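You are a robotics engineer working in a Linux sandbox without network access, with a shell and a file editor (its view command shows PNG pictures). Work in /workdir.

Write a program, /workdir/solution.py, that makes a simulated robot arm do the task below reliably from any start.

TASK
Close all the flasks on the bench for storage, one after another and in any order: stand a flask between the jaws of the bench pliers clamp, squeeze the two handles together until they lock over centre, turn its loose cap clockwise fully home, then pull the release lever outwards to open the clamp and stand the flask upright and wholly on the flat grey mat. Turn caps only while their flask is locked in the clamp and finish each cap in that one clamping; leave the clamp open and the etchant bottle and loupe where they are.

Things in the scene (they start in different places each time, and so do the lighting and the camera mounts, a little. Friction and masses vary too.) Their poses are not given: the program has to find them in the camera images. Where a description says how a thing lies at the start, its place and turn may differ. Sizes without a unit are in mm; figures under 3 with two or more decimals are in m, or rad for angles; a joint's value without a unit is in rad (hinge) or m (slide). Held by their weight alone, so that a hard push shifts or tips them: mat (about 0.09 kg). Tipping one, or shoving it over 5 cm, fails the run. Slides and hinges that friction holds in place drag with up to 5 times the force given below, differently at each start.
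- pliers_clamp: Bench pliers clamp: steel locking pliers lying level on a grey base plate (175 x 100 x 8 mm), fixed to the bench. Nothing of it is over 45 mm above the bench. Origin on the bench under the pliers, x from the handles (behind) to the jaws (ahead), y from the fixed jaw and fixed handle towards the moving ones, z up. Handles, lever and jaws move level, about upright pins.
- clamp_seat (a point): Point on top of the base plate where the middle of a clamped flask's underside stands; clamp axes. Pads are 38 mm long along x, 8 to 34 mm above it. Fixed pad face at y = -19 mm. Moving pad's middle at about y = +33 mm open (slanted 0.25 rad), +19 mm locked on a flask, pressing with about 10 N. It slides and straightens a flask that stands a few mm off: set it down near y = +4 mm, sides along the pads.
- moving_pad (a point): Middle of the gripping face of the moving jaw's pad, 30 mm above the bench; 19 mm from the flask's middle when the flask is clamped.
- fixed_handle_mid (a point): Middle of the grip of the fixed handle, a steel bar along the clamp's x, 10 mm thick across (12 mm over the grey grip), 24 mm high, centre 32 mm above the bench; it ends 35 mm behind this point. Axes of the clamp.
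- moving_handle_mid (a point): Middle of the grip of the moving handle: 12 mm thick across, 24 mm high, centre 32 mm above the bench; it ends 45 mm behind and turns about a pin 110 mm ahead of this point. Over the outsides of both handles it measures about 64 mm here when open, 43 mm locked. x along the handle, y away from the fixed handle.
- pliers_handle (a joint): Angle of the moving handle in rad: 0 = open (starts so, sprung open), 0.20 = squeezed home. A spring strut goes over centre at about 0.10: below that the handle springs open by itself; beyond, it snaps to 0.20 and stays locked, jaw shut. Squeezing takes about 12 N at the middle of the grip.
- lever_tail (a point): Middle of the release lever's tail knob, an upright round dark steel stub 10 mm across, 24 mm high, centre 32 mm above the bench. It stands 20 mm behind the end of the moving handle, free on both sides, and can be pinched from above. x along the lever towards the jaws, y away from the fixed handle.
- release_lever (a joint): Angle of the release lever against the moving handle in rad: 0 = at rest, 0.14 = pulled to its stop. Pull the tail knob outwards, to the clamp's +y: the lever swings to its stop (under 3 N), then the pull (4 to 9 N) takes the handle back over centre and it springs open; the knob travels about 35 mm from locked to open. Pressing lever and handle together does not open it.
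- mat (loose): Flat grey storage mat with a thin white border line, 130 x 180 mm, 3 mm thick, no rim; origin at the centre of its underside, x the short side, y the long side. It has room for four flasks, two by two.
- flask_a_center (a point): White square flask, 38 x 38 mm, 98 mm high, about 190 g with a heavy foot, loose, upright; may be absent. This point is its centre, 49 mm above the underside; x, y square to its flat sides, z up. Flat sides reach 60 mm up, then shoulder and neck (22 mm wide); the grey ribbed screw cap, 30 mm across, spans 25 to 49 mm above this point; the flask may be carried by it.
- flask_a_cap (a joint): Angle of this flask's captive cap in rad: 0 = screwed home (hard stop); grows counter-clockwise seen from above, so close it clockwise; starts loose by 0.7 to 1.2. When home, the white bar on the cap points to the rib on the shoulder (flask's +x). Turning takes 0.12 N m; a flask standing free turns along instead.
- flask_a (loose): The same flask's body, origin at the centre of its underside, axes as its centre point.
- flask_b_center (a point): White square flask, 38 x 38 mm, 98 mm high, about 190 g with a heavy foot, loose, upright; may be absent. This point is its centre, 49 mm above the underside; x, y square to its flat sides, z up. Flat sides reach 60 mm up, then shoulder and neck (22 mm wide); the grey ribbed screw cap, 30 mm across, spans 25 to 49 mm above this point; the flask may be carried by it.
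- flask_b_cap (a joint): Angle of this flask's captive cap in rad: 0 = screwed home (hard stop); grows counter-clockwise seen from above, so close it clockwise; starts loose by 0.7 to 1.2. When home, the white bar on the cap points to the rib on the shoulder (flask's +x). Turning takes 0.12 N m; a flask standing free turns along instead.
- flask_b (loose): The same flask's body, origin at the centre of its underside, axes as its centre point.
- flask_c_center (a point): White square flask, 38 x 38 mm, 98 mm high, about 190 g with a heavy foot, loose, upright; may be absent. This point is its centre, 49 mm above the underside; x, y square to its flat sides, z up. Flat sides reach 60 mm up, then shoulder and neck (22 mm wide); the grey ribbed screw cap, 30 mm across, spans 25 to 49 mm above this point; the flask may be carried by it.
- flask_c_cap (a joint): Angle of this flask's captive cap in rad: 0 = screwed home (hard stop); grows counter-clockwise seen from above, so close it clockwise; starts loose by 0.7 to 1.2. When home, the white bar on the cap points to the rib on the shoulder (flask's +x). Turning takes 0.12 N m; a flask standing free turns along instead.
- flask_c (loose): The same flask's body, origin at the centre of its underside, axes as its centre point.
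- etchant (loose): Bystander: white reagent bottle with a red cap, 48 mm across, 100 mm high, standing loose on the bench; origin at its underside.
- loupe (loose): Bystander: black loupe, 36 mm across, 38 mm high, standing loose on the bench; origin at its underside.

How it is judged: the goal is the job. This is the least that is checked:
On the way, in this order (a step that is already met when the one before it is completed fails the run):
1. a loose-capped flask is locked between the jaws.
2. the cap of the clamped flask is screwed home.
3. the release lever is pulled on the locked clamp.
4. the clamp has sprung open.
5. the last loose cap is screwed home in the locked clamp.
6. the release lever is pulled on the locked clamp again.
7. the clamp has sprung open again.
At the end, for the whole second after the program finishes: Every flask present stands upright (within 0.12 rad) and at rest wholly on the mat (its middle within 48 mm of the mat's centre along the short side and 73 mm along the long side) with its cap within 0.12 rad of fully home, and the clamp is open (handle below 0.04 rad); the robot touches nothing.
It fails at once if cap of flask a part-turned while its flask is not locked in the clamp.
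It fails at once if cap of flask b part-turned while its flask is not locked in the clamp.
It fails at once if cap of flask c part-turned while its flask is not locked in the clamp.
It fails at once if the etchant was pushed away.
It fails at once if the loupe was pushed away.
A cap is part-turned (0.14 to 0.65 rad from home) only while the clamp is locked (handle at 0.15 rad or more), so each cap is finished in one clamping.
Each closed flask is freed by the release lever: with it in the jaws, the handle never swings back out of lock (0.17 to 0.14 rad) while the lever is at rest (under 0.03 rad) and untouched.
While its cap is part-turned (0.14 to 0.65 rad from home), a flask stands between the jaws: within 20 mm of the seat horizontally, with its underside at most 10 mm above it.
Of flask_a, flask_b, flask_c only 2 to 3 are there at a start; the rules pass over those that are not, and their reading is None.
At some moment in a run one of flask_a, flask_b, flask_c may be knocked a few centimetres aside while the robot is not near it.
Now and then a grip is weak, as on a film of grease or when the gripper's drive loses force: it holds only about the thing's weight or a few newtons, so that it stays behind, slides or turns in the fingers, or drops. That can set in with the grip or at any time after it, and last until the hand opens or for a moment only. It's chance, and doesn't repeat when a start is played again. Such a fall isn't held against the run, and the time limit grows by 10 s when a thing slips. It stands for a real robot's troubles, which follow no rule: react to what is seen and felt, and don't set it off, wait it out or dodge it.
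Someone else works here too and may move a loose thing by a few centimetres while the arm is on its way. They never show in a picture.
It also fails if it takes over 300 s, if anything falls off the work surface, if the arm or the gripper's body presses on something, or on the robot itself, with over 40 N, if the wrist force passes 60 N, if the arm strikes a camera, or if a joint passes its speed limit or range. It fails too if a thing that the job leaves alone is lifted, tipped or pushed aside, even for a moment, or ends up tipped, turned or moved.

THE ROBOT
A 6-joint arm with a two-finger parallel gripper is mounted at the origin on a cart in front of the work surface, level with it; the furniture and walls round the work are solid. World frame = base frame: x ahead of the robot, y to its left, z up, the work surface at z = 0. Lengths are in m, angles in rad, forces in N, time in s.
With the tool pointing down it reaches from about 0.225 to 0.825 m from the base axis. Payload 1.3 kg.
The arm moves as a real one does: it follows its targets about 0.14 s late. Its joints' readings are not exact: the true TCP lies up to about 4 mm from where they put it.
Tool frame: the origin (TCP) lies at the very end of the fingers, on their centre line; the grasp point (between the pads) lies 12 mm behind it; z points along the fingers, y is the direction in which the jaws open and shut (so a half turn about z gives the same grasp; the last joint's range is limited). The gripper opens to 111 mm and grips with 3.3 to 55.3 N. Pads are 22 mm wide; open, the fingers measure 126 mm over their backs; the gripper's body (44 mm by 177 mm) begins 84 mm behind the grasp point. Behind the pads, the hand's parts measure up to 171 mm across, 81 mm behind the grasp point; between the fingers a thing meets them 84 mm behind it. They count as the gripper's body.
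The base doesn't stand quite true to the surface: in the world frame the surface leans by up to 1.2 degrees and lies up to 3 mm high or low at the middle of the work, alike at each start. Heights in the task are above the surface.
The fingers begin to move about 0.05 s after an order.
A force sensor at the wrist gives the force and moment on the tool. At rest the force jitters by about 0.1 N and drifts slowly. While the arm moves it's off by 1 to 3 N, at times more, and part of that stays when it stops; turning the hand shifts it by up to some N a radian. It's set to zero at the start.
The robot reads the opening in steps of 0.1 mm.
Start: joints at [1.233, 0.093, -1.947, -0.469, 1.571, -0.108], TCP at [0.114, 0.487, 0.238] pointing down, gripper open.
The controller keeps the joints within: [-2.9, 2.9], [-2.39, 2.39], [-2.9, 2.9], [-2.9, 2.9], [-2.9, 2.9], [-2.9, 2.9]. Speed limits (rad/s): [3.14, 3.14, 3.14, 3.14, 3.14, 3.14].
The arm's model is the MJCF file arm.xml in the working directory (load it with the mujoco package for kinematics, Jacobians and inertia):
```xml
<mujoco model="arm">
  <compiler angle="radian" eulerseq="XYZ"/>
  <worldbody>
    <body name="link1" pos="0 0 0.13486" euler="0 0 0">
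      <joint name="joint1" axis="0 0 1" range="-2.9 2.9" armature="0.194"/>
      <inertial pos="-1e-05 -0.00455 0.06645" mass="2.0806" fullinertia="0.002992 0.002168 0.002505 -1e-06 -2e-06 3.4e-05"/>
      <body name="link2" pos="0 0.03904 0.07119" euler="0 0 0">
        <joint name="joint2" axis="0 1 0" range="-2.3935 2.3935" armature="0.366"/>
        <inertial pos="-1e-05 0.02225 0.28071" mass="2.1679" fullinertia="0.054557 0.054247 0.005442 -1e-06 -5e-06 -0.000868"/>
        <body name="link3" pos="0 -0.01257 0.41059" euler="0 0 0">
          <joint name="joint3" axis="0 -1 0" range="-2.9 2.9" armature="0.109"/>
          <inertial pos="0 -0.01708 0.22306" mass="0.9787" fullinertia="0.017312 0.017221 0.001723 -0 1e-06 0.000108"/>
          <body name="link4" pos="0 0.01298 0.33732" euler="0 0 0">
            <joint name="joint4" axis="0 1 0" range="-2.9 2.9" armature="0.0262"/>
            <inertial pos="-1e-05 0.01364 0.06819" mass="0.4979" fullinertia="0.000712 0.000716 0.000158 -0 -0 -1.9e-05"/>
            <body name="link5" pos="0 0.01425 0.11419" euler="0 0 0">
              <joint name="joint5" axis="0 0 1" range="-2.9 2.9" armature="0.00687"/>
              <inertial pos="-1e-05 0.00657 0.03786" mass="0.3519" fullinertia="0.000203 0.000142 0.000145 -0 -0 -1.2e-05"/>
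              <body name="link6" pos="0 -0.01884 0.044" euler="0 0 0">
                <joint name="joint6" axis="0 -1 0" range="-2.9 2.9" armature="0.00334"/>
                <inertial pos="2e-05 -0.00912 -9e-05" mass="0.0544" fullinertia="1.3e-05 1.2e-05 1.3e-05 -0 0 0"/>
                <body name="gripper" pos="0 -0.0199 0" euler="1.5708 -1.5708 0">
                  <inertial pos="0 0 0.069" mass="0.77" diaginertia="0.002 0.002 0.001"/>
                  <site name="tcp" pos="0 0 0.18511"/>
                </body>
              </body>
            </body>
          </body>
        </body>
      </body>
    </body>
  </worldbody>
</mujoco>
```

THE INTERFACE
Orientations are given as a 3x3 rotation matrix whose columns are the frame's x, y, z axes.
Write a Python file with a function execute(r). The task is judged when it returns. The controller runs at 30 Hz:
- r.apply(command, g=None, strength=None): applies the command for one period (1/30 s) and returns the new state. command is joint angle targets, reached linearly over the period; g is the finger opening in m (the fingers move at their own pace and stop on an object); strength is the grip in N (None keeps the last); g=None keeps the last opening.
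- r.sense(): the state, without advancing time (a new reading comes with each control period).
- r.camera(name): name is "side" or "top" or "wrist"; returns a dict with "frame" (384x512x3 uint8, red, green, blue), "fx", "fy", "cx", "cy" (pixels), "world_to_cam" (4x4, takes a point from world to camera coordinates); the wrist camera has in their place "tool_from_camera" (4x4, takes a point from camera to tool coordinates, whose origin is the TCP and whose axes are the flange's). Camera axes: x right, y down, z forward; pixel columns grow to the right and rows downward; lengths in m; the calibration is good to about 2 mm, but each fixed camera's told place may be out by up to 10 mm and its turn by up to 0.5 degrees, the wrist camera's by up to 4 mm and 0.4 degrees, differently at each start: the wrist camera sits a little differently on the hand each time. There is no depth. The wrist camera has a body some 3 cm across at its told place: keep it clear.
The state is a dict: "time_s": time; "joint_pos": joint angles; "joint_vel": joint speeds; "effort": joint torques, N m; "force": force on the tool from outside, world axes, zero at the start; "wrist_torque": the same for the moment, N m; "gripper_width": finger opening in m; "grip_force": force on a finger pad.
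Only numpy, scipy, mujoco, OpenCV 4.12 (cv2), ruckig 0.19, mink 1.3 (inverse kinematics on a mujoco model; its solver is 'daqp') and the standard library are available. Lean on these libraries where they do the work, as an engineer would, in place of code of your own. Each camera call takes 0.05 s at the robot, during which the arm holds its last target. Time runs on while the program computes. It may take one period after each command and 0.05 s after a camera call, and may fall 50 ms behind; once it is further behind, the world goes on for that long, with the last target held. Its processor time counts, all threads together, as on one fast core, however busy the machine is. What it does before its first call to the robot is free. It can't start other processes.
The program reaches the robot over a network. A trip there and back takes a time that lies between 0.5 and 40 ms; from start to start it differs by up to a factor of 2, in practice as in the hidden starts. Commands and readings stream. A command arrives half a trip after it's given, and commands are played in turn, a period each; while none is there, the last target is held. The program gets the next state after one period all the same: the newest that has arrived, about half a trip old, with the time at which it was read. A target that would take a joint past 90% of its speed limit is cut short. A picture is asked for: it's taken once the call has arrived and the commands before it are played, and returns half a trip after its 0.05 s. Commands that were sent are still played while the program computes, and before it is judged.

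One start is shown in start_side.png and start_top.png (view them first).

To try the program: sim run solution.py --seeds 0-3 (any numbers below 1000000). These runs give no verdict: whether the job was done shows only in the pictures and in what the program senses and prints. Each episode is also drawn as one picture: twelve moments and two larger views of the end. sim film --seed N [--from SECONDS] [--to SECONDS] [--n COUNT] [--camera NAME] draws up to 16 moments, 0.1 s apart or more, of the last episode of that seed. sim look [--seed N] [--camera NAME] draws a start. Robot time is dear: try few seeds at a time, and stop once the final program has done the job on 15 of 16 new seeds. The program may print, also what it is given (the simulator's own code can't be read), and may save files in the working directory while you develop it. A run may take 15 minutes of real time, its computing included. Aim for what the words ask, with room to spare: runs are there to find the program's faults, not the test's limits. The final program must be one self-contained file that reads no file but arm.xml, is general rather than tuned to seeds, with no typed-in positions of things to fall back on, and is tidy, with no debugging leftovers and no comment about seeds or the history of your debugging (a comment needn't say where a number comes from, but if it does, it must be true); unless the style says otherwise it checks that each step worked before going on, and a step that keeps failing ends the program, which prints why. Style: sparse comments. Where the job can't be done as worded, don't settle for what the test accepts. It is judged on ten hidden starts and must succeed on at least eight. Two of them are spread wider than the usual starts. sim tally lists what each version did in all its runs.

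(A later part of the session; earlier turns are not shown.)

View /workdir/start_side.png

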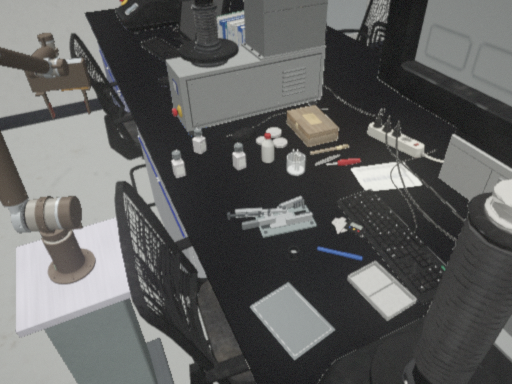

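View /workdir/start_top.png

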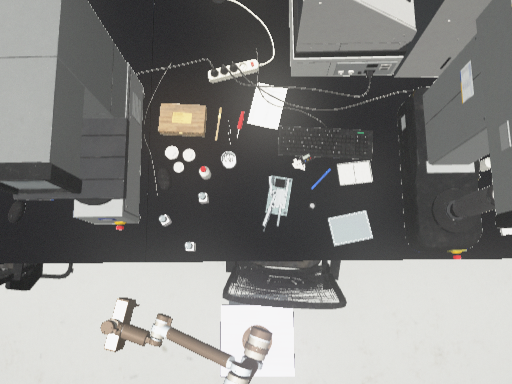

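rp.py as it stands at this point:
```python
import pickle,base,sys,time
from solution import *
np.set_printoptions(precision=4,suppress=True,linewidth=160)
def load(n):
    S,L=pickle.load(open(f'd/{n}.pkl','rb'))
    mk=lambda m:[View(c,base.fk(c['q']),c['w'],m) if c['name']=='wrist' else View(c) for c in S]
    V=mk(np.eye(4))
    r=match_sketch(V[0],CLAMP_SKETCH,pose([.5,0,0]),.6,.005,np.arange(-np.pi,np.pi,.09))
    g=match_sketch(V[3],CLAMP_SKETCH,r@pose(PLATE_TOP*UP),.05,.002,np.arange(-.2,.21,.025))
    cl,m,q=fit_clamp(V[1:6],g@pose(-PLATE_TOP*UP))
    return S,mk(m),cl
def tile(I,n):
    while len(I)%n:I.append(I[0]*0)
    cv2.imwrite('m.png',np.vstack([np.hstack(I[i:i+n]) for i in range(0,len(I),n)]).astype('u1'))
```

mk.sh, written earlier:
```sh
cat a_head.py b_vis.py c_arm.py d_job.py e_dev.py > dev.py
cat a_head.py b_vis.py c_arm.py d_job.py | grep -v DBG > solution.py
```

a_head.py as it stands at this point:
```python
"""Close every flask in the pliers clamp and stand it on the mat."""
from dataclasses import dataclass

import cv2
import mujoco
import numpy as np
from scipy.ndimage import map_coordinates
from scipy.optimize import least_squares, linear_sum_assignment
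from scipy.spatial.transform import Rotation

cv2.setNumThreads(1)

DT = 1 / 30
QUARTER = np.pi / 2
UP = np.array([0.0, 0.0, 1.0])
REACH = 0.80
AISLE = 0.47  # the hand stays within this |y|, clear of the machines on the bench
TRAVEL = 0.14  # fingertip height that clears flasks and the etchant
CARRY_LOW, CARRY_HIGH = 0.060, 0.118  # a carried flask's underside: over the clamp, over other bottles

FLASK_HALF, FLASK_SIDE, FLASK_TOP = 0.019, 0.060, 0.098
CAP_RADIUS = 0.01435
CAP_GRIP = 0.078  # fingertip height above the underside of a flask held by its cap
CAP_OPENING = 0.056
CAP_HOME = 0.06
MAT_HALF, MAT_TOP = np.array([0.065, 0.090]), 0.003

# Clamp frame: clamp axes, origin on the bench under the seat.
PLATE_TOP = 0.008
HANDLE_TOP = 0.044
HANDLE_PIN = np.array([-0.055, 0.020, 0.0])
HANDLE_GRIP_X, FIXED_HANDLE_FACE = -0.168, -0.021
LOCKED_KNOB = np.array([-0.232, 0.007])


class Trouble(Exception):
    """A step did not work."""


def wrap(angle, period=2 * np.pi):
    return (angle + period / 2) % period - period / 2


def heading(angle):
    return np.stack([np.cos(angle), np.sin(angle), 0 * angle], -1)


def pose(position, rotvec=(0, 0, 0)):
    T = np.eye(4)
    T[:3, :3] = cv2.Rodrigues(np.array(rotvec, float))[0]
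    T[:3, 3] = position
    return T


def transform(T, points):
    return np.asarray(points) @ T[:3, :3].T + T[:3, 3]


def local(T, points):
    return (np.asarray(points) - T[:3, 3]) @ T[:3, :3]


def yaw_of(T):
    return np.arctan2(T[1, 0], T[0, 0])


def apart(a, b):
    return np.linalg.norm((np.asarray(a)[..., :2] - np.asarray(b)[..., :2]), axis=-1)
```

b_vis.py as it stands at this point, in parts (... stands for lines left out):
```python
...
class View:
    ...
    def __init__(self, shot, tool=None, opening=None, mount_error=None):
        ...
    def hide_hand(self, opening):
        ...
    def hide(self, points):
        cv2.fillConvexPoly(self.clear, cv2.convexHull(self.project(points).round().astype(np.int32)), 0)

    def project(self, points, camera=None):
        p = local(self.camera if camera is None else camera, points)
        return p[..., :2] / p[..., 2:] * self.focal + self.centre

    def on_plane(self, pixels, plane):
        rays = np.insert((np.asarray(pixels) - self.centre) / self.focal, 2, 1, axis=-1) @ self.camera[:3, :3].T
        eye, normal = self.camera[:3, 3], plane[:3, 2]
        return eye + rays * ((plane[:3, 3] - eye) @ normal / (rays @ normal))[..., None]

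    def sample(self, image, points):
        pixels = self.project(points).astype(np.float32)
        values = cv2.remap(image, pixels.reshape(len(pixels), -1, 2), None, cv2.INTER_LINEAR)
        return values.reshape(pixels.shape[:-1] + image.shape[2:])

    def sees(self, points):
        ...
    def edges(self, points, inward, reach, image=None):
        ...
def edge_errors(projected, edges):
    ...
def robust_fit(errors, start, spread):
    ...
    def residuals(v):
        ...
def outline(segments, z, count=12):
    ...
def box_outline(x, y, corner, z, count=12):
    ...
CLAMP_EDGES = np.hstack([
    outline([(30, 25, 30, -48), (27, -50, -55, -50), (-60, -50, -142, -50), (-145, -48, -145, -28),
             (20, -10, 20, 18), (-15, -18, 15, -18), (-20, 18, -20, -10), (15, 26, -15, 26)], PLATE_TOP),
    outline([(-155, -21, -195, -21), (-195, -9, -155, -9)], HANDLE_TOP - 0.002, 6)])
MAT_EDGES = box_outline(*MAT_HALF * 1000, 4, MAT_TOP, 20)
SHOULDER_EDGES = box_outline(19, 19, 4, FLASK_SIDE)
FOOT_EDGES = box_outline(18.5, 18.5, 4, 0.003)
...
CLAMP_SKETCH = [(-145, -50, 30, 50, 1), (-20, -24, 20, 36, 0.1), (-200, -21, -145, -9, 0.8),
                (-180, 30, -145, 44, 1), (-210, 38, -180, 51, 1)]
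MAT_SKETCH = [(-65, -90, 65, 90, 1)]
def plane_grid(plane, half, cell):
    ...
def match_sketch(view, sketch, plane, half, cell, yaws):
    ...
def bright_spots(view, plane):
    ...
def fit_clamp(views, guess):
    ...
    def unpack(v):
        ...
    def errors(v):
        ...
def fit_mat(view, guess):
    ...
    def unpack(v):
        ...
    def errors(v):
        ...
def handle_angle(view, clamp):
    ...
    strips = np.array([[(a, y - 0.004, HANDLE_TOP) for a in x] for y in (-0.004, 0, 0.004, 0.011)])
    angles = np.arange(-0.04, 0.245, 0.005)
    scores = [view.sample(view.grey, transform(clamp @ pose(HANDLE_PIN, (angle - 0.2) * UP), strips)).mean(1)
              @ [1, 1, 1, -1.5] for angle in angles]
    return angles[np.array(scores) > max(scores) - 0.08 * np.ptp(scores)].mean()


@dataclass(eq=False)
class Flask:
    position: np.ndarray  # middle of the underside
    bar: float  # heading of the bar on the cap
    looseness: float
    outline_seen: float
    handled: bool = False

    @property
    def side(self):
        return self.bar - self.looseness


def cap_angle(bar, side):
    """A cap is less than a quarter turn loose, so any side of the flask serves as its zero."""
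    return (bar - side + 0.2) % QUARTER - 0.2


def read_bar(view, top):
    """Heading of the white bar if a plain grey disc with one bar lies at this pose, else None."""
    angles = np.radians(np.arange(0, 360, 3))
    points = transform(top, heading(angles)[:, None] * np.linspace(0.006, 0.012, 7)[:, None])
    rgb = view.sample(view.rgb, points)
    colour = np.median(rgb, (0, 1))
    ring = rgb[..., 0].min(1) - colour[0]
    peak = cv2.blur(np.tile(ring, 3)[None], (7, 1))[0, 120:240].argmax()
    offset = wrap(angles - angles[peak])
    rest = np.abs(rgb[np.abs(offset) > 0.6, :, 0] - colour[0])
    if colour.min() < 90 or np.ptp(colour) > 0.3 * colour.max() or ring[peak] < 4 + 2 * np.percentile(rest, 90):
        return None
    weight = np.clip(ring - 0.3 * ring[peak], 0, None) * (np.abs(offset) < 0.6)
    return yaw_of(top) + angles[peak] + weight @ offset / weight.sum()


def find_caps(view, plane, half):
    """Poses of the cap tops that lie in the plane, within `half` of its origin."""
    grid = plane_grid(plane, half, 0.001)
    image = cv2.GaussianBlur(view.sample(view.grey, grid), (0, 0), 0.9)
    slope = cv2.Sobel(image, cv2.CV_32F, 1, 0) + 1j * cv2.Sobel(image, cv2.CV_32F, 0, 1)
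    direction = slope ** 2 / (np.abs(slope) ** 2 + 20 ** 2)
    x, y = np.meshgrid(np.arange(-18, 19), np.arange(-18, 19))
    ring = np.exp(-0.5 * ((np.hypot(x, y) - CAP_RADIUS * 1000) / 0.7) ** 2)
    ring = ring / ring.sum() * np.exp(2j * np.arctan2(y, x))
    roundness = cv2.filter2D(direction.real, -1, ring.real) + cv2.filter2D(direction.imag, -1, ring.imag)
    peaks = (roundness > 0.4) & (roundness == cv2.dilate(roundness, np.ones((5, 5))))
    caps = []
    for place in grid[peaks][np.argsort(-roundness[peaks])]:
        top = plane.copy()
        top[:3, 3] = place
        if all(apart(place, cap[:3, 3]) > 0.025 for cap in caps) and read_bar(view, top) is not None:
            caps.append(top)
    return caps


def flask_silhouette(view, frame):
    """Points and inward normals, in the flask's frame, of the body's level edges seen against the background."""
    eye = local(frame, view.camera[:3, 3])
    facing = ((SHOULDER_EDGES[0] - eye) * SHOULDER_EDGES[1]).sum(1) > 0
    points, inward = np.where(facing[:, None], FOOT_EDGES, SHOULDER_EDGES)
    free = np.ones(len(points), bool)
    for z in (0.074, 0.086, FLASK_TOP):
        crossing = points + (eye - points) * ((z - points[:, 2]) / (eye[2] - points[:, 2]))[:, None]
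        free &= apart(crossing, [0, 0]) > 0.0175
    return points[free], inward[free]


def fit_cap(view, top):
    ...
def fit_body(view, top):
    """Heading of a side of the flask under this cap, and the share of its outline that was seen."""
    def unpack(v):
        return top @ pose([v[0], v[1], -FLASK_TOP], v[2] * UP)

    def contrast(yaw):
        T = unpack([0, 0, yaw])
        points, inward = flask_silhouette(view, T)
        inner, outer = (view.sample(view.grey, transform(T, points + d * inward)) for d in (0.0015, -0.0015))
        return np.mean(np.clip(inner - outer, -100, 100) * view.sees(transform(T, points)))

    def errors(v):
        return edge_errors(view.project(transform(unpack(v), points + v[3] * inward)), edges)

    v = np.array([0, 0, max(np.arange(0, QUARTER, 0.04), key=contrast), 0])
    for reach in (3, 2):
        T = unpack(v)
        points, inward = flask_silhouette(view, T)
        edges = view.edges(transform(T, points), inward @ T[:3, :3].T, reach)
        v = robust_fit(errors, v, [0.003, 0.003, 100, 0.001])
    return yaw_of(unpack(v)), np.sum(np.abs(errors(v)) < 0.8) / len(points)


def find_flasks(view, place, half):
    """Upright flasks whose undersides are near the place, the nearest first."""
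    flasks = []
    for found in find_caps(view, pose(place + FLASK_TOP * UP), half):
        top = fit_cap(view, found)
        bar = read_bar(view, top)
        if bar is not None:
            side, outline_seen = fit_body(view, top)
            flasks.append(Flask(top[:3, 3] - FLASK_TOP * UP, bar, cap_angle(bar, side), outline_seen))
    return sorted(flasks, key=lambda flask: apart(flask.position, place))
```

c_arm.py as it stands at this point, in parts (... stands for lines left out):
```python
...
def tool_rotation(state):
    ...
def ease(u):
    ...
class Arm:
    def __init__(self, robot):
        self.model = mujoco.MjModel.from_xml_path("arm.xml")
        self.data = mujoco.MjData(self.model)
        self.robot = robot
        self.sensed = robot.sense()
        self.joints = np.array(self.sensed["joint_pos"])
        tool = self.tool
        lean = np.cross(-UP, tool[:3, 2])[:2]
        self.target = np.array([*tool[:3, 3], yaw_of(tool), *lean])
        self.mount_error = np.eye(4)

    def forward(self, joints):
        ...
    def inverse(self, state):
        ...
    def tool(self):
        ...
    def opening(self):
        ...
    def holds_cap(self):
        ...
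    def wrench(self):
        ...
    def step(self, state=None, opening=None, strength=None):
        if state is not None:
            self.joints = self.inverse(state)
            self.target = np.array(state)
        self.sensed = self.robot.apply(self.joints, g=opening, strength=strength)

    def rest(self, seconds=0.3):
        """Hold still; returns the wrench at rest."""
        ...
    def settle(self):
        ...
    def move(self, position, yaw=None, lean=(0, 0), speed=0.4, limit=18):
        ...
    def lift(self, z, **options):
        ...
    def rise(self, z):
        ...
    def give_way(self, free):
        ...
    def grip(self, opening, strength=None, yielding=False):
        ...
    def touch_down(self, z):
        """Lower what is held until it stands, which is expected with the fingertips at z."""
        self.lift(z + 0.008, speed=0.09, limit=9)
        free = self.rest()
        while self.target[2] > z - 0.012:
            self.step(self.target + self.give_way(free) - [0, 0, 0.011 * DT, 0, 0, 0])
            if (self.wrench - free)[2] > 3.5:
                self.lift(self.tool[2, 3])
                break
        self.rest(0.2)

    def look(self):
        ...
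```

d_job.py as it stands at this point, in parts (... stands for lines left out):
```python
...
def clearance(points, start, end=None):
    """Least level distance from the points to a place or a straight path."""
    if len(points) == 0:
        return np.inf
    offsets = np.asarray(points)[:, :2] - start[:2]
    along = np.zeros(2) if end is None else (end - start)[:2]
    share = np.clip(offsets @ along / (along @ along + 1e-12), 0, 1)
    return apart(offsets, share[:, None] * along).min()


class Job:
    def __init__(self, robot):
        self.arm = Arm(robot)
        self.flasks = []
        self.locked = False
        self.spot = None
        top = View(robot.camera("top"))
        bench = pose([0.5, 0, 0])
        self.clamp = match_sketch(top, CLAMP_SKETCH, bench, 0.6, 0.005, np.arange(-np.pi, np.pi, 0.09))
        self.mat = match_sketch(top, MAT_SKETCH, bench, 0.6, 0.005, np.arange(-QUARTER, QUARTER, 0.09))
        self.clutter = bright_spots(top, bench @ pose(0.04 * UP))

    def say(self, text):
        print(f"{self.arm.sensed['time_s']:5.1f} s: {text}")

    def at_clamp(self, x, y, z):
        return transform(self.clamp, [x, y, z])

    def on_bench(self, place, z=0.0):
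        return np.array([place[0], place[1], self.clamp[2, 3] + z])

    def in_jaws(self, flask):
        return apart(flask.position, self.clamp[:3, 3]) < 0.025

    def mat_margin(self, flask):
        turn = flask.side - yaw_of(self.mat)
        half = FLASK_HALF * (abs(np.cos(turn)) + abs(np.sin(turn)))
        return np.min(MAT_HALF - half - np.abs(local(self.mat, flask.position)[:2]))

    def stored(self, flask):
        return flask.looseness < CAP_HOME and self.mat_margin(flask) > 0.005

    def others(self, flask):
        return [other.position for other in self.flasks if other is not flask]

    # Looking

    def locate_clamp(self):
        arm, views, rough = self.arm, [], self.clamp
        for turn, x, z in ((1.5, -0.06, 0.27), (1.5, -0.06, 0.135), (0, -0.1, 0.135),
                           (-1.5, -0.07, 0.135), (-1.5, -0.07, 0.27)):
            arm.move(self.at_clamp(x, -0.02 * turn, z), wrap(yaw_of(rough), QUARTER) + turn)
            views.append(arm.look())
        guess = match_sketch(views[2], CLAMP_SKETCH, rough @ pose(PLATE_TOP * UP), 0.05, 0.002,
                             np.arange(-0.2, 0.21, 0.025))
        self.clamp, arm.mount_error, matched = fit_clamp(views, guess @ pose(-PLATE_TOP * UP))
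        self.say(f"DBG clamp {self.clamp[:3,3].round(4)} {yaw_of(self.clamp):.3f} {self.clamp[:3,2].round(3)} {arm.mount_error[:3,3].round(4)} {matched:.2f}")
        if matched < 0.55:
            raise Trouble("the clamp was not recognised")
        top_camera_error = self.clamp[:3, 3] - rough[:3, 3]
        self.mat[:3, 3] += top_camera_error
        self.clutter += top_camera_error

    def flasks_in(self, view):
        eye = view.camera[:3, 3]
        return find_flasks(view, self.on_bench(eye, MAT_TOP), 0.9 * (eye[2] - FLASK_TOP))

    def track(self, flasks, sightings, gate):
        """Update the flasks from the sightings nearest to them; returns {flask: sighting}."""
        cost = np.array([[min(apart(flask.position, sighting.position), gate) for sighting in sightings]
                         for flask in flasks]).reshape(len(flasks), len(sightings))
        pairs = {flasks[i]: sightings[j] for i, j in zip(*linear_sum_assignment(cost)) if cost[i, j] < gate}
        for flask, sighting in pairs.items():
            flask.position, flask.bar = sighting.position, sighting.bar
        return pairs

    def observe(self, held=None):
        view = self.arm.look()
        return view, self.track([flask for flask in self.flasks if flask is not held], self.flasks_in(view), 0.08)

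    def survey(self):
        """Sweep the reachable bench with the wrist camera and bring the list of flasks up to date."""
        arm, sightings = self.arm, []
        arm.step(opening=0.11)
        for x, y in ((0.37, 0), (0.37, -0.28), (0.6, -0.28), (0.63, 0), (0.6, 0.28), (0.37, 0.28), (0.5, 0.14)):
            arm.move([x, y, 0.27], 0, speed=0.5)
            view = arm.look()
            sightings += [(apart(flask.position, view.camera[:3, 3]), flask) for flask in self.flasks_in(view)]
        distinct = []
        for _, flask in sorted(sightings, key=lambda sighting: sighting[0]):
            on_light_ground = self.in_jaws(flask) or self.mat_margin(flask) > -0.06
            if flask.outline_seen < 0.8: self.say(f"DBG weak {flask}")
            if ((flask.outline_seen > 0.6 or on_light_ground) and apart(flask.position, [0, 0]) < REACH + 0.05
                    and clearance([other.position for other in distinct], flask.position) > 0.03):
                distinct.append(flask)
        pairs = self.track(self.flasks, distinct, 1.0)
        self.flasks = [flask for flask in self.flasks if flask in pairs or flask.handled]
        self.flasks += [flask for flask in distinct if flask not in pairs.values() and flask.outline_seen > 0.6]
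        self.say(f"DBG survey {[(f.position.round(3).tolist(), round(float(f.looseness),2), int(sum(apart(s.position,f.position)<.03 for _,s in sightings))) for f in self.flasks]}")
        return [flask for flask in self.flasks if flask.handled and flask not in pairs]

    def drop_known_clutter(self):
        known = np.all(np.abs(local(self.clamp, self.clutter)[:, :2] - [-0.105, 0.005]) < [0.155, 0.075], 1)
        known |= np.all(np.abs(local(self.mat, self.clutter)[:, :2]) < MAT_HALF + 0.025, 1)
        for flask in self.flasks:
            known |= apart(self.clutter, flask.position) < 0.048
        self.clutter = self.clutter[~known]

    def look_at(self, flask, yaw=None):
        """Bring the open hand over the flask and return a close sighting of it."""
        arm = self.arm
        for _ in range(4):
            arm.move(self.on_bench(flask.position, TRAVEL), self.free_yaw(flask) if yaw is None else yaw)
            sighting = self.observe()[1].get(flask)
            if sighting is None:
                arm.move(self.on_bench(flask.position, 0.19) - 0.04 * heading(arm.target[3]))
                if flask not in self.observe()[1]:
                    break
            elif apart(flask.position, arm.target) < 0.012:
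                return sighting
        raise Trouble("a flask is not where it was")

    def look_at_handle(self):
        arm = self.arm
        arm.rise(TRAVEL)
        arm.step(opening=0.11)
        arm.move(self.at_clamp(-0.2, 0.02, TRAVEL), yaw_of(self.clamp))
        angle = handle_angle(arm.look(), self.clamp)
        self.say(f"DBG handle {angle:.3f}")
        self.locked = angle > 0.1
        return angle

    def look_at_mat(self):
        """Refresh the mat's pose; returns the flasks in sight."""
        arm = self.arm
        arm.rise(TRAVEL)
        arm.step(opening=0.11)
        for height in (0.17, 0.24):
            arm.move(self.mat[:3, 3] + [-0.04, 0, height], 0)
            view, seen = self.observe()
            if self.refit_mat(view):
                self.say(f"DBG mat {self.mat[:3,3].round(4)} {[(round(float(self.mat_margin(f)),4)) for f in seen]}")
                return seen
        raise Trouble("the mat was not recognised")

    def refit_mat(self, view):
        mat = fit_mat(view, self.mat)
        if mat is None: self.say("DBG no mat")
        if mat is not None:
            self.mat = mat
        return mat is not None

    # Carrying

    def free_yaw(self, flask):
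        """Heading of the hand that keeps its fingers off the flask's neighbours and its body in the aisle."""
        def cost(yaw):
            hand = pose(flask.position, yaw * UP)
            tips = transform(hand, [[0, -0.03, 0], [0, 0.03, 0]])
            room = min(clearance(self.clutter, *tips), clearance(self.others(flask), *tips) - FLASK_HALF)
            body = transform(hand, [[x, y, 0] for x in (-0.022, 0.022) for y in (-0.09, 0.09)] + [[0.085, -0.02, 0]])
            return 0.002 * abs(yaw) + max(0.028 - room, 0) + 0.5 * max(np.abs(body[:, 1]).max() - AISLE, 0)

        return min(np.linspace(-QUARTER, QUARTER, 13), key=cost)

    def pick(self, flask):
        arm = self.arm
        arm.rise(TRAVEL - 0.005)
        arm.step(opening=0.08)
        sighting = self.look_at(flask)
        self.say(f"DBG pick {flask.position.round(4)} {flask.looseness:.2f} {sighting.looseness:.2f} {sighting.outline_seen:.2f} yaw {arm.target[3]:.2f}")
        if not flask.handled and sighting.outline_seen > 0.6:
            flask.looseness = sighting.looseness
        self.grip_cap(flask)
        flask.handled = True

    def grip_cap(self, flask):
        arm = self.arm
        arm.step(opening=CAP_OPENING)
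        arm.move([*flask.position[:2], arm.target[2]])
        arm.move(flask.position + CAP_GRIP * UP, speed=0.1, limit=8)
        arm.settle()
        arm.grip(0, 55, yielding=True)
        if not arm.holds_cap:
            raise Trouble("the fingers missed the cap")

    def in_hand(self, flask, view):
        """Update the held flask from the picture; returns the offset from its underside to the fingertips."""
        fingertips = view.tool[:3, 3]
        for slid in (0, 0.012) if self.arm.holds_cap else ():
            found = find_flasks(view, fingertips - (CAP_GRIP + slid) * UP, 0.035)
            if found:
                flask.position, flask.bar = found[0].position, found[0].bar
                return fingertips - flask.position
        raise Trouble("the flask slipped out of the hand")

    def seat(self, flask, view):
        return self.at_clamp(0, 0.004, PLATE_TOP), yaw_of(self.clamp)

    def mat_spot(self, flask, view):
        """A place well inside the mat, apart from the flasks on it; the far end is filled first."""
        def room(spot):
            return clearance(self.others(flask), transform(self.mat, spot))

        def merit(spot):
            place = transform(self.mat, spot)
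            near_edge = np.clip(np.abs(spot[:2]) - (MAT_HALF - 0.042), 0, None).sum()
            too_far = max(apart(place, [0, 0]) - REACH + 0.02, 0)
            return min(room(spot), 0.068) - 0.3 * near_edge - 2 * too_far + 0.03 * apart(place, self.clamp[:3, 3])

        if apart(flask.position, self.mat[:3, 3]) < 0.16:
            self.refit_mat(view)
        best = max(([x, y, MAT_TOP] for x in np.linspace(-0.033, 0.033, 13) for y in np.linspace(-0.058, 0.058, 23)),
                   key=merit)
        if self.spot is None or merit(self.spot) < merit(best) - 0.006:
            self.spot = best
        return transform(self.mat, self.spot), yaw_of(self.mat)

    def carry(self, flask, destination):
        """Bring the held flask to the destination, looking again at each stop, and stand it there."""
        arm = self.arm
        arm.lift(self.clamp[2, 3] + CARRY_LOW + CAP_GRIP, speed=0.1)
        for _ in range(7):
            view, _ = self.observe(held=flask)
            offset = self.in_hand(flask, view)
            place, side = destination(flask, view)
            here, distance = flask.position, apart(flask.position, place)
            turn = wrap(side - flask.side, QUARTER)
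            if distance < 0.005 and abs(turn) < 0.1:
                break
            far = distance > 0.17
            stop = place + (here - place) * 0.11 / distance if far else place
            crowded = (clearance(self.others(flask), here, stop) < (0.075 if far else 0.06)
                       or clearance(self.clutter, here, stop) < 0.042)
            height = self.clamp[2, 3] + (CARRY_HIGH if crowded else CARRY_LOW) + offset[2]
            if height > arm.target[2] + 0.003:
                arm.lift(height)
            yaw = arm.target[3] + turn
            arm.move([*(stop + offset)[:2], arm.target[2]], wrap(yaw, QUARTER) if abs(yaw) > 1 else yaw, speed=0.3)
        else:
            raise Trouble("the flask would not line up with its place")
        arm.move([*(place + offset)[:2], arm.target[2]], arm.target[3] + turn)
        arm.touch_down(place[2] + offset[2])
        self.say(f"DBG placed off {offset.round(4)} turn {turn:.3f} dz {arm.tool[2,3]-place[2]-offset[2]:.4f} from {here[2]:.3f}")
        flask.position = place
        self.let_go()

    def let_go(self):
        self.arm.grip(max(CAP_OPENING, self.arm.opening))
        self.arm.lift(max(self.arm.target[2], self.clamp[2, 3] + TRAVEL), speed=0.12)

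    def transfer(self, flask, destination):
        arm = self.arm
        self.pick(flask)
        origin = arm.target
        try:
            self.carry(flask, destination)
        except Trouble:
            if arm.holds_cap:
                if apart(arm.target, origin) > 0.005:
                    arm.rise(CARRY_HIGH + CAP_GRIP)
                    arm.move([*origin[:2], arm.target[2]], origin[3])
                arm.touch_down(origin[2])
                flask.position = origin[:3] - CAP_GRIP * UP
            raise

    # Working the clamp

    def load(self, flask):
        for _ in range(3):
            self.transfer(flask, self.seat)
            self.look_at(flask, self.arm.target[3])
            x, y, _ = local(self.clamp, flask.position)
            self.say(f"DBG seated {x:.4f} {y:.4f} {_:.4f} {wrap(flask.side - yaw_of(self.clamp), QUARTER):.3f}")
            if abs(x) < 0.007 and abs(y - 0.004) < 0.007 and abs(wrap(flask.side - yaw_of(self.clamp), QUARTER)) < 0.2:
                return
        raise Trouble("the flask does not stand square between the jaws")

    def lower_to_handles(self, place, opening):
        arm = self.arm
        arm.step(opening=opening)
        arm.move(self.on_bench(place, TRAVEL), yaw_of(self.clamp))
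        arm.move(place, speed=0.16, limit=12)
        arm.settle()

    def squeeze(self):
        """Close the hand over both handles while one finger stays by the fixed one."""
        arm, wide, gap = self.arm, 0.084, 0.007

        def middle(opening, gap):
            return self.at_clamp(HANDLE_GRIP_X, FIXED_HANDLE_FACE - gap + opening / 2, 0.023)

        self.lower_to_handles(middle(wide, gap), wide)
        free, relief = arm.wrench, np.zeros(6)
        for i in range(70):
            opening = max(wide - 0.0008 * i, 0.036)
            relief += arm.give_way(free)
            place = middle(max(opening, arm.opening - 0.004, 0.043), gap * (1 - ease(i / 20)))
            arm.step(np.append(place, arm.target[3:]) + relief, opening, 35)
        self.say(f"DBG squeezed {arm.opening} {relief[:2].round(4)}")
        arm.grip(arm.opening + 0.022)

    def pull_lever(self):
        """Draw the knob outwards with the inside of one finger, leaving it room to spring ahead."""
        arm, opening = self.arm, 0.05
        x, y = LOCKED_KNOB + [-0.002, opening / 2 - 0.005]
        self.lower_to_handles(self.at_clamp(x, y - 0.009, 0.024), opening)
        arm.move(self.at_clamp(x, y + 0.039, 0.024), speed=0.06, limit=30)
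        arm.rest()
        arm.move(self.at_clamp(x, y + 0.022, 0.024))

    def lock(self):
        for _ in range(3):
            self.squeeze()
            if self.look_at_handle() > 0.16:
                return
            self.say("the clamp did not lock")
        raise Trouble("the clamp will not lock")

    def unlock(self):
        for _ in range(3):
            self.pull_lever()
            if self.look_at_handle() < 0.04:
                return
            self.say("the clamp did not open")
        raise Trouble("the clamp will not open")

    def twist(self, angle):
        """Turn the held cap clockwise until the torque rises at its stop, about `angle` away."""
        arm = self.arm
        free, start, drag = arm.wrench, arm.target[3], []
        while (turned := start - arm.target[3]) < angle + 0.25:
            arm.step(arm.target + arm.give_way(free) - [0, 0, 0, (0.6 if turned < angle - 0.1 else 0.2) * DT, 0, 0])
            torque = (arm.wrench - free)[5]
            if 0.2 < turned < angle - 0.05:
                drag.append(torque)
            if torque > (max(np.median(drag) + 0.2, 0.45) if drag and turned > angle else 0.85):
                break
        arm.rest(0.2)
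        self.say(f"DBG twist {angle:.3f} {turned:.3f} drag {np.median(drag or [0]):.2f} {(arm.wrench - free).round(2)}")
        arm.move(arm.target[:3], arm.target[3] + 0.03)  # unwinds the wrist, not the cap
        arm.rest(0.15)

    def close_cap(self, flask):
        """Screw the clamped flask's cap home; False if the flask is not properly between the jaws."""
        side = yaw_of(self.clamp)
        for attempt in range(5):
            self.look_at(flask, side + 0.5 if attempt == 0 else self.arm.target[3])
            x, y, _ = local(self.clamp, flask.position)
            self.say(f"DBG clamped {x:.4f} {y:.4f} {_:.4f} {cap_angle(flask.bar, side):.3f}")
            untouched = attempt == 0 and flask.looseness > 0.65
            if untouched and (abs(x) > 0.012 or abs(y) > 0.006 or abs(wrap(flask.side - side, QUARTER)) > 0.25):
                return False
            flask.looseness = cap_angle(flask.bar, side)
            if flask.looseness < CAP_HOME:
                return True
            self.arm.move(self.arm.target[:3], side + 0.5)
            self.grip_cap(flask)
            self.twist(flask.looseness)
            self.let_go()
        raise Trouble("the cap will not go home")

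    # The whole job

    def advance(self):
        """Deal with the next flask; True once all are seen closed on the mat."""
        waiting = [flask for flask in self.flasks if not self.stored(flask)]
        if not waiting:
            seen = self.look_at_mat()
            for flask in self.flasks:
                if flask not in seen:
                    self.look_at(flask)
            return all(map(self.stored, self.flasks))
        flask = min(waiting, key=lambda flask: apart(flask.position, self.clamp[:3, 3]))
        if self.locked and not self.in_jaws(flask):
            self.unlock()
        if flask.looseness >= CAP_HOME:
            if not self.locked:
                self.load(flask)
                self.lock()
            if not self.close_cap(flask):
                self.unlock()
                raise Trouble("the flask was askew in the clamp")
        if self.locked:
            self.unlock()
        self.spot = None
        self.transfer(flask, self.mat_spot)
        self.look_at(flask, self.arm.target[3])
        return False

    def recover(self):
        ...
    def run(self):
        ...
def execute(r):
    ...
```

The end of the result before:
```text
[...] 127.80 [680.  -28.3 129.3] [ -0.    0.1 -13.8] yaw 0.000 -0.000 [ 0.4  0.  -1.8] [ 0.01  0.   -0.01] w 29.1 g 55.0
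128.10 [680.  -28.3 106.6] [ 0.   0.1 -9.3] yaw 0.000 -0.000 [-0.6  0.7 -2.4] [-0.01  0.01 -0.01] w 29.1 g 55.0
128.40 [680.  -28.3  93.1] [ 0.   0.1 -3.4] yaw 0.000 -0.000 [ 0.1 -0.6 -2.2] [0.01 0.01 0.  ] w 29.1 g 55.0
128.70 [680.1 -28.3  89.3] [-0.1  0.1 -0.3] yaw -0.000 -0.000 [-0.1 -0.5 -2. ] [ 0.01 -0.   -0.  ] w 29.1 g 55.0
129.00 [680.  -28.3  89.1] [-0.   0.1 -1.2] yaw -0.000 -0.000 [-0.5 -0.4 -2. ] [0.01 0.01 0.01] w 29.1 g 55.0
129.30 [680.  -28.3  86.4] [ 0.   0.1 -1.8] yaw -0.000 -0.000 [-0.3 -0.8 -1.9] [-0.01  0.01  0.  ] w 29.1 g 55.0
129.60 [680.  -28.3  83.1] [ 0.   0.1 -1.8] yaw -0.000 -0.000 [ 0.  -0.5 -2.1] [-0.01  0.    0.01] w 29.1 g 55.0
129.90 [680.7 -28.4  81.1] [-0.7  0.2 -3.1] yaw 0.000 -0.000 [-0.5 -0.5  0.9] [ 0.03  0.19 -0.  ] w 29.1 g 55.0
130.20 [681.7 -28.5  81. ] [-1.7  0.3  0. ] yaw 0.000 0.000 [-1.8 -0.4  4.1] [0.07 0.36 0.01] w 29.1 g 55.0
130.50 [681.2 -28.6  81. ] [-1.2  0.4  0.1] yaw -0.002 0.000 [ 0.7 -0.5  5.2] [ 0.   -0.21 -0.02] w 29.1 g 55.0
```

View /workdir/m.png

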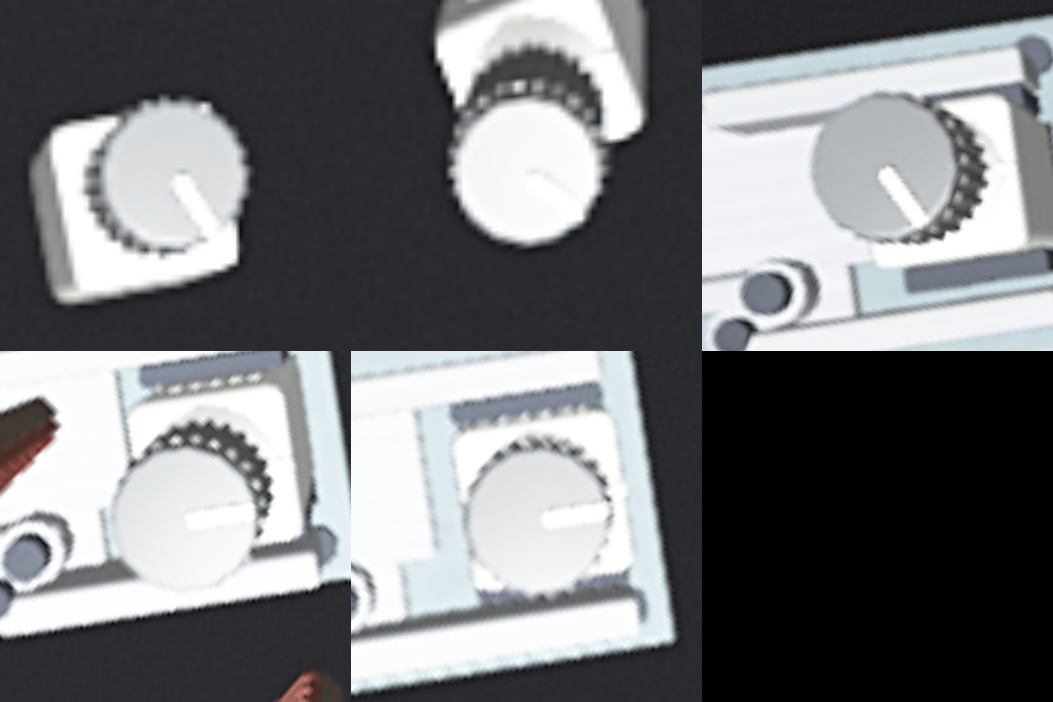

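```bash
cd /workdir; cat > ed.py <<'E'
def sub(f,*pairs):
    s=open(f).read()
    for a,b in pairs:
        assert a in s,a
        s=s.replace(a,b)
    open(f,'w').write(s)
def span(f,a,b,new):
    s=open(f).read();i=s.index(a);j=s.index(b,i) if b else len(s)
    open(f,'w').write(s[:i]+new+s[j:])
E
python - <<'E'
from ed import *
sub('a_head.py',("CAP_HOME = 0.06\n",""))
span('b_vis.py',"@dataclass","def find_caps",'''@dataclass(eq=False)
class Sighting:
    position: np.ndarray  # middle of the flask's underside
    bar: float | None  # heading of the bar on the cap, unless glare hides it
    side: float | None  # heading of a flat side, if the body's outline was seen


def read_cap(view, top):
    """Whether an evenly shaded grey disc lies at this pose, and the heading of its bar if that shows."""
    angles = np.radians(np.arange(0, 360, 3))
    points = heading(angles)[:, None] * np.linspace(0.0055, 0.0115, 7)[:, None]
    rgb = view.sample(view.rgb, transform(top, points))
    colour, red = np.median(rgb, (0, 1)), rgb[..., 0]
    if colour.min() < 90 or np.ptp(colour) > 0.3 * colour.max():
        return False, None
    ring = np.median(red, 1)
    ridge = ring - np.maximum(np.roll(ring, 10), np.roll(ring, -10))
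    peak = sum(np.roll(ridge, shift) for shift in range(-3, 4)).argmax()
    offset = wrap(angles - angles[peak])
    away = np.abs(offset) > 0.65
    x, y = points[..., 0] * 100, points[..., 1] * 100
    terms = np.stack([1 + 0 * x, x, y, x * x, x * y, y * y], -1)
    detail = red - terms @ np.linalg.lstsq(terms[away].reshape(-1, 6), red[away].ravel(), rcond=None)[0]
    roughness = np.percentile(np.abs(detail[away]), 85)
    ring = np.median(detail, 1)
    if roughness > 5:
        return False, None
    if min(np.sort(detail[peak])[1], ridge[peak]) < 5 + 3 * roughness:
        return True, None
    weight = np.clip(ring - 0.3 * ring[peak], 0, None) * ~away
    return True, angles[peak] + weight @ offset / weight.sum()


''')
span('b_vis.py',"    peaks = (round","def flask_sil",'''    peaks = (roundness > 0.25) & (roundness == cv2.dilate(roundness, np.ones((3, 3))))
    caps = []
    for score, place in sorted(zip(roundness[peaks], grid[peaks]), key=lambda peak: -peak[0])[:80]:
        if all(apart(place, cap[:3, 3]) > 0.025 for cap in caps):
            plain, bar = read_cap(view, pose(place))
            if plain and (bar is not None or score > 0.5):
                caps.append(pose(place))
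    return caps


''')
span('b_vis.py',"def find_flasks",None,'''def find_flasks(view, place, half, expected_height):
    """Upright flasks near the place; one at about its expected height is taken to be exactly there."""
    eye, sightings = view.camera[:3, 3], []
    for found in find_caps(view, pose(place + FLASK_TOP * UP), half):
        centre = fit_cap(view, found)[:3, 3]
        plain, bar = read_cap(view, pose(centre))
        error = expected_height(centre) + FLASK_TOP - centre[2]
        if abs(error) < 0.06 * (eye[2] - centre[2]):
            centre = centre + (eye - centre) * error / (eye[2] - centre[2])
        elif bar is None:
            continue
        if plain:
            sightings.append(Sighting(centre - FLASK_TOP * UP, bar, fit_body(view, pose(centre))))
    return sightings


''')
sub('b_vis.py',("under this cap, and the share of its outline that was seen.","under this cap, or None if its outline does not show."),
("return yaw_of(unpack(v)), np.sum(np.abs(errors(v)) < 0.8) / len(points)","return yaw_of(unpack(v)) if np.sum(np.abs(errors(v)) < 0.8) > 0.6 * len(points) else None"))
span('b_vis.py',"    def on_plane","    def sample","")
sub('c_arm.py',("        self.mount_error = np.eye(4)\n","        self.mount_error = np.eye(4)\n        self.last_hold = None\n"),
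("g=opening, strength=strength)\n","g=opening, strength=strength)\n        if self.holds_cap:\n            self.last_hold = self.tool[:3, 3]\n"),
("z + 0.008, speed=0.09","z + 0.007, speed=0.1"),("free = self.rest()\n        while","free = self.rest(0.2)\n        while"))

f='d_job.py'
sub(f,("class Job:",'''def cap_angle(bar, side):
    """A cap is less than a quarter turn loose, so any side of the flask serves as its zero."""
    return (bar - side + 0.17) % QUARTER - 0.17


@dataclass(eq=False)
class Flask:
    position: np.ndarray
    side: float = 0.0
    bar_from_side: float | None = None
    closed: bool = False
    handled: bool = False


class Job:'''),("        self.spot = None\n        top","        self.current = None\n        self.spot = None\n        top"))
span(f,"    def in_jaws","    def others",'''    def in_jaws(self, place):
        return apart(place, self.clamp[:3, 3]) < 0.025

    def inside_mat(self, place):
        return np.min(MAT_HALF - np.abs(local(self.mat, place)[..., :2]), -1)

    def over_clamp(self, place):
        return np.all(np.abs(local(self.clamp, place)[..., :2] - [-0.105, 0.005]) < [0.155, 0.075], -1)

    def on_dark_bench(self, place):
        return not self.over_clamp(place) and self.inside_mat(place) < -0.03

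    def ground_height(self, place):
        if self.in_jaws(place):
            return self.clamp[2, 3] + PLATE_TOP
        return self.mat[2, 3] + MAT_TOP if self.inside_mat(place) > 0 else self.clamp[2, 3] + 0.002

    def stored(self, flask):
        turn = flask.side - yaw_of(self.mat)
        half = FLASK_HALF * (abs(np.cos(turn)) + abs(np.sin(turn)))
        return flask.closed and self.inside_mat(flask.position) > half + 0.005

''')
span(f,"    def flasks_in","    def look_at_handle",'''    def flasks_in(self, view):
        eye = view.camera[:3, 3]
        return find_flasks(view, self.on_bench(eye, MAT_TOP), 0.9 * (eye[2] - FLASK_TOP), self.ground_height)

    def update(self, flask, sighting, trust_outline):
        flask.position = sighting.position
        if trust_outline and sighting.side is not None:
            flask.side = sighting.side
            if sighting.bar is not None:
                flask.bar_from_side = cap_angle(sighting.bar, sighting.side)
        elif sighting.bar is not None and flask.bar_from_side is not None:
            flask.side = sighting.bar - flask.bar_from_side

    def track(self, flasks, sightings, gate):
        """Update the flasks from the sightings nearest to them; returns {flask: sighting}."""
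        cost = np.array([[min(apart(flask.position, sighting.position), gate) for sighting in sightings]
                         for flask in flasks]).reshape(len(flasks), len(sightings))
        pairs = {flasks[i]: sightings[j] for i, j in zip(*linear_sum_assignment(cost)) if cost[i, j] < gate}
        for flask, sighting in pairs.items():
            self.update(flask, sighting, not flask.handled or self.on_dark_bench(sighting.position))
        return pairs

    def observe(self, held=None):
        view = self.arm.look()
        return view, self.track([flask for flask in self.flasks if flask is not held], self.flasks_in(view), 0.09)

    def survey(self):
        """Sweep the bench with the wrist camera and update the list of flasks; returns those that are lost."""
        arm, sightings = self.arm, []
        arm.step(opening=0.11)
        for x, y in ((0.37, -0.28), (0.6, -0.28), (0.63, 0), (0.6, 0.28), (0.37, 0.28), (0.37, 0), (0.5, 0.14)):
            arm.move([x, y, 0.27], 0, speed=0.5)
            view = arm.look()
            sightings += [(apart(seen.position, view.camera[:3, 3]), seen) for seen in self.flasks_in(view)]
        distinct = []
        for _, seen in sorted(sightings, key=lambda entry: (entry[1].side is None, entry[1].bar is None, entry[0])):
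            credible = seen.side is not None or seen.bar is not None
            if (credible and apart(seen.position, [0, 0]) < REACH + 0.05
                    and clearance([other.position for other in distinct], seen.position) > 0.03):
                distinct.append(seen)
        pairs = self.track(self.flasks, distinct, 1.0)
        lost = [flask for flask in self.flasks if flask.handled and flask not in pairs]
        self.flasks = [*pairs, *lost]
        for seen in distinct:
            if seen not in pairs.values():
                self.flasks.append(Flask(seen.position))
                self.update(self.flasks[-1], seen, True)
        self.say(f"DBG survey {[(f.position.round(3).tolist(), round(float(f.bar_from_side or -9),2), int(sum(apart(s.position,f.position)<.03 for _,s in sightings))) for f in self.flasks]} of {len(sightings)}")
        return lost

    def drop_known_clutter(self):
        known = self.over_clamp(self.clutter) | (self.inside_mat(self.clutter) > -0.025)
        for flask in self.flasks:
            known |= apart(self.clutter, flask.position) < 0.048
        self.clutter = self.clutter[~known]

    def look_at(self, flask, yaw=None, need_bar=False):
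        """Sight the flask from close above; if glare spoils that, from other sides."""
        arm = self.arm
        for x, y, z in ((0, 0, 0), (-0.11, 0, 0.03), (-0.05, 0.1, 0.03), (-0.05, -0.08, 0.03)):
            for _ in range(3):
                place = flask.position
                turn = self.free_yaw(flask) if yaw is None else yaw
                station = transform(pose(self.on_bench(place, TRAVEL), turn * UP), [x, y, z])
                if x and (abs(station[1]) > max(abs(place[1]), AISLE - 0.09) or apart(station, [0, 0]) > REACH):
                    break
                arm.move(station, turn)
                sighting = self.observe()[1].get(flask)
                if sighting is None or (need_bar and sighting.bar is None):
                    self.say(f"DBG not seen {sighting}")
                    break
                if apart(flask.position, place) < 0.015:
                    return sighting
        raise Trouble("a flask cannot be seen where it was")

''')
sub(f,("self.mat_margin(f)","self.inside_mat(f.position)"))
span(f,"        sighting = self.look_at(flask)\n","        self.grip_cap(flask)",'''        self.look_at(flask)
        self.say(f"DBG pick {flask.position.round(4)} {flask.bar_from_side or 0:.2f} yaw {arm.target[3]:.2f}")
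''')
sub(f,("        arm.move([*flask.position[:2], arm.target[2]])\n","        if apart(flask.position, arm.target) > 0.004:\n            arm.move([*flask.position[:2], arm.target[2]])\n"))
span(f,"    def in_hand","    def seat",'''    def in_hand(self, flask, view, offset):
        """Update the held flask from the picture; returns the offset from its underside to the fingertips."""
        if not self.arm.holds_cap:
            flask.position = self.on_bench(self.arm.last_hold)
            raise Trouble("the flask slipped out of the hand")
        flask.position = expected = view.tool[:3, 3] - offset
        for slid in (0, 0.012):
            found = find_flasks(view, expected - slid * UP, 0.03, lambda _: expected[2])
            if found:
                self.update(flask, found[0], False)
                break
        if not found or found[0].bar is None: self.say(f"DBG in hand {found}")
        return view.tool[:3, 3] - flask.position

''')
sub(f,("        for _ in range(7):","        offset = CAP_GRIP * UP\n        for _ in range(7):"),("self.in_hand(flask, view)","self.in_hand(flask, view, offset)"),
("speed=0.3)\n","speed=0.3)\n            flask.side = side\n"),
("        flask.position = place\n","        flask.position, flask.side = place, side\n"),
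("                flask.position = origin[:3] - CAP_GRIP * UP\n","                flask.position, flask.side = origin[:3] - CAP_GRIP * UP, side\n"),
("        origin = arm.target\n","        origin, side = arm.target, flask.side\n"),
('''away."""
        arm = self.arm
        free, start, drag = arm.wrench, arm.target[3], []
        while (turned''','''away; True if it did."""
        arm = self.arm
        free, start, drag, stopped = arm.wrench, arm.target[3], [], False
        while not stopped and (turned'''),
('''            if torque > (max(np.median(drag) + 0.2, 0.45) if drag and turned > angle else 0.85):
                break
''','''            stopped = torque > (max(np.median(drag) + 0.2, 0.45) if drag and turned > angle else 0.85)
'''),("        arm.rest(0.15)\n\n    def close_cap","        arm.rest(0.15)\n        return stopped\n\n    def close_cap"))
span(f,"    def close_cap","    # The whole",'''    def close_cap(self, flask):
        side, stopped = yaw_of(self.clamp), False
        for _ in range(5):
            bar = self.look_at(flask, self.arm.target[3] if stopped else side + 0.5, need_bar=True).bar
            flask.side, flask.bar_from_side = side, cap_angle(bar, side)
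            self.say(f"DBG clamped {local(self.clamp, flask.position).round(4)} {flask.bar_from_side:.3f}")
            flask.closed = flask.bar_from_side < (0.08 if stopped else 0.03)
            if flask.closed:
                return
            self.arm.move(self.arm.target[:3], side + 0.5)
            self.grip_cap(flask)
            stopped = self.twist(flask.bar_from_side)
            self.let_go()
        raise Trouble("the cap will not go home")

''')
span(f,"        flask = min(waiting","    def run",'''        flask = self.current = min(waiting, key=lambda flask: apart(flask.position, self.clamp[:3, 3]))
        if self.locked and not self.in_jaws(flask.position):
            self.unlock()
        if not flask.closed:
            if not self.locked:
                self.load(flask)
                self.lock()
            self.close_cap(flask)
        if self.locked:
            self.unlock()
        self.spot = None
        self.transfer(flask, self.mat_spot)
        self.look_at(flask, self.arm.target[3])
        return False

    def recover(self):
        self.let_go()
        try:
            self.look_at(self.current)
        except Trouble:
            if self.survey():
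                raise Trouble("a flask is no longer standing on the bench")
        if self.in_jaws(self.current.position):
            self.look_at_handle()

''')
sub(f,("                if flask not in seen:\n","                if flask not in seen:\n                    self.current = flask\n"))
E
sh mk.sh; cat > t5.py <<'E'
from rp import *
S,V,cl=load(sys.argv[1]);a,b=map(float,sys.argv[2:4])
for k,v in enumerate(V):
    if v.tool is None or not a<=S[k]['t']<=b:continue
    e=v.camera[:3,3];t=time.time()
    o=find_flasks(v,np.array([*e[:2],cl[2,3]+.003]),.9*(e[2]-.098),lambda p:cl[2,3]+(.008 if apart(p,cl[:3,3])<.025 else .002))
    print(k,round(S[k]['t']),'%.2f'%(time.time()-t),*[(str(s.position),s.bar and round(float(s.bar),2),s.side and round(float(s.side),2)) for s in o])
E
python t5.py s2 0 100
```

```text
1 4 0.15
2 6 0.07
3 8 0.08
4 11 0.05
5 13 0.18 ('[ 0.6472  0.1841 -0.002 ]', 0.64, 1.01)
6 16 0.07
7 18 0.24 ('[ 0.4906  0.231  -0.002 ]', 1.01, 1.39) ('[ 0.5209  0.2288 -0.002 ]', None, None)
8 20 0.15
9 22 0.14
10 25 0.19 ('[ 0.6471  0.1843 -0.002 ]', 0.68, 1.03)
11 27 0.25 ('[ 0.4868  0.2275 -0.002 ]', 1.04, 1.38) ('[ 0.5404  0.2977 -0.002 ]', 0.7, 1.2) ('[ 0.646   0.1848 -0.002 ]', 0.5, 1.02)
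12 29 0.20 ('[ 0.542   0.2981 -0.002 ]', 0.62, 1.19) ('[ 0.4883  0.2276 -0.002 ]', 0.94, 1.39)
13 32 0.25 ('[ 0.5418  0.2993 -0.002 ]', None, 1.19) ('[ 0.488   0.2288 -0.002 ]', 1.05, 1.4) ('[ 0.6469  0.1846 -0.002 ]', 0.51, 1.02)
14 34 0.18 ('[ 0.6626  0.1743 -0.002 ]', 0.53, 1.02) ('[ 0.7584  0.3056 -0.002 ]', None, None)
15 35 0.20 ('[ 0.6628  0.1743 -0.002 ]', 0.55, 1.03) ('[ 0.7621  0.3025 -0.002 ]', None, None) ('[ 0.7979  0.271  -0.002 ]', None, None)
16 39 0.20 ('[ 0.7635  0.3014 -0.002 ]', None, None) ('[ 0.6414  0.1821 -0.002 ]', 0.86, None)
17 41 0.20 ('[ 0.7101  0.2064 -0.002 ]', None, None) ('[ 0.6038  0.2396 -0.002 ]', None, None) ('[ 0.6464  0.0872 -0.002 ]', 1.26, None)
18 43 0.10 ('[ 0.6577 -0.022   0.004 ]', 1.24, None)
19 48 0.10 ('[ 0.6791 -0.0238  0.004 ]', 0.91, 1.4)
20 57 0.06
21 59 0.11 ('[ 0.679  -0.0277  0.004 ]', 0.94, -0.15)
22 66 0.10 ('[ 0.6796 -0.0283  0.004 ]', 6.14, None)
23 68 0.15 ('[ 0.68   -0.0276  0.004 ]', 6.07, 1.42)
24 71 0.20 ('[ 0.4906  0.231  -0.002 ]', 1.01, 1.39)
25 73 0.15
26 76 0.19 ('[ 0.6807 -0.0274  0.004 ]', 0.05, 1.42)
27 78 0.21 ('[ 0.6803 -0.0269  0.004 ]', 6.05, 1.42)
28 80 0.24 ('[ 0.4868  0.2275 -0.002 ]', 1.04, 1.38) ('[ 0.5196  0.3232 -0.002 ]', 0.73, 1.19)
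29 82 0.27 ('[ 0.5216  0.3235 -0.002 ]', 0.63, 1.19) ('[ 0.4883  0.2276 -0.002 ]', 0.94, 1.39)
30 85 0.30 ('[ 0.5212  0.325  -0.002 ]', None, 1.18) ('[ 0.488   0.2288 -0.002 ]', None, 1.4) ('[ 0.6794 -0.0265  0.004 ]', 6.03, 1.42) ('[ 0.5912  0.0428 -0.002 ]', 3.92, None)
31 87 0.07
32 89 0.11 ('[ 0.6791 -0.0278  0.004 ]', 6.05, None)
33 98 0.07
```

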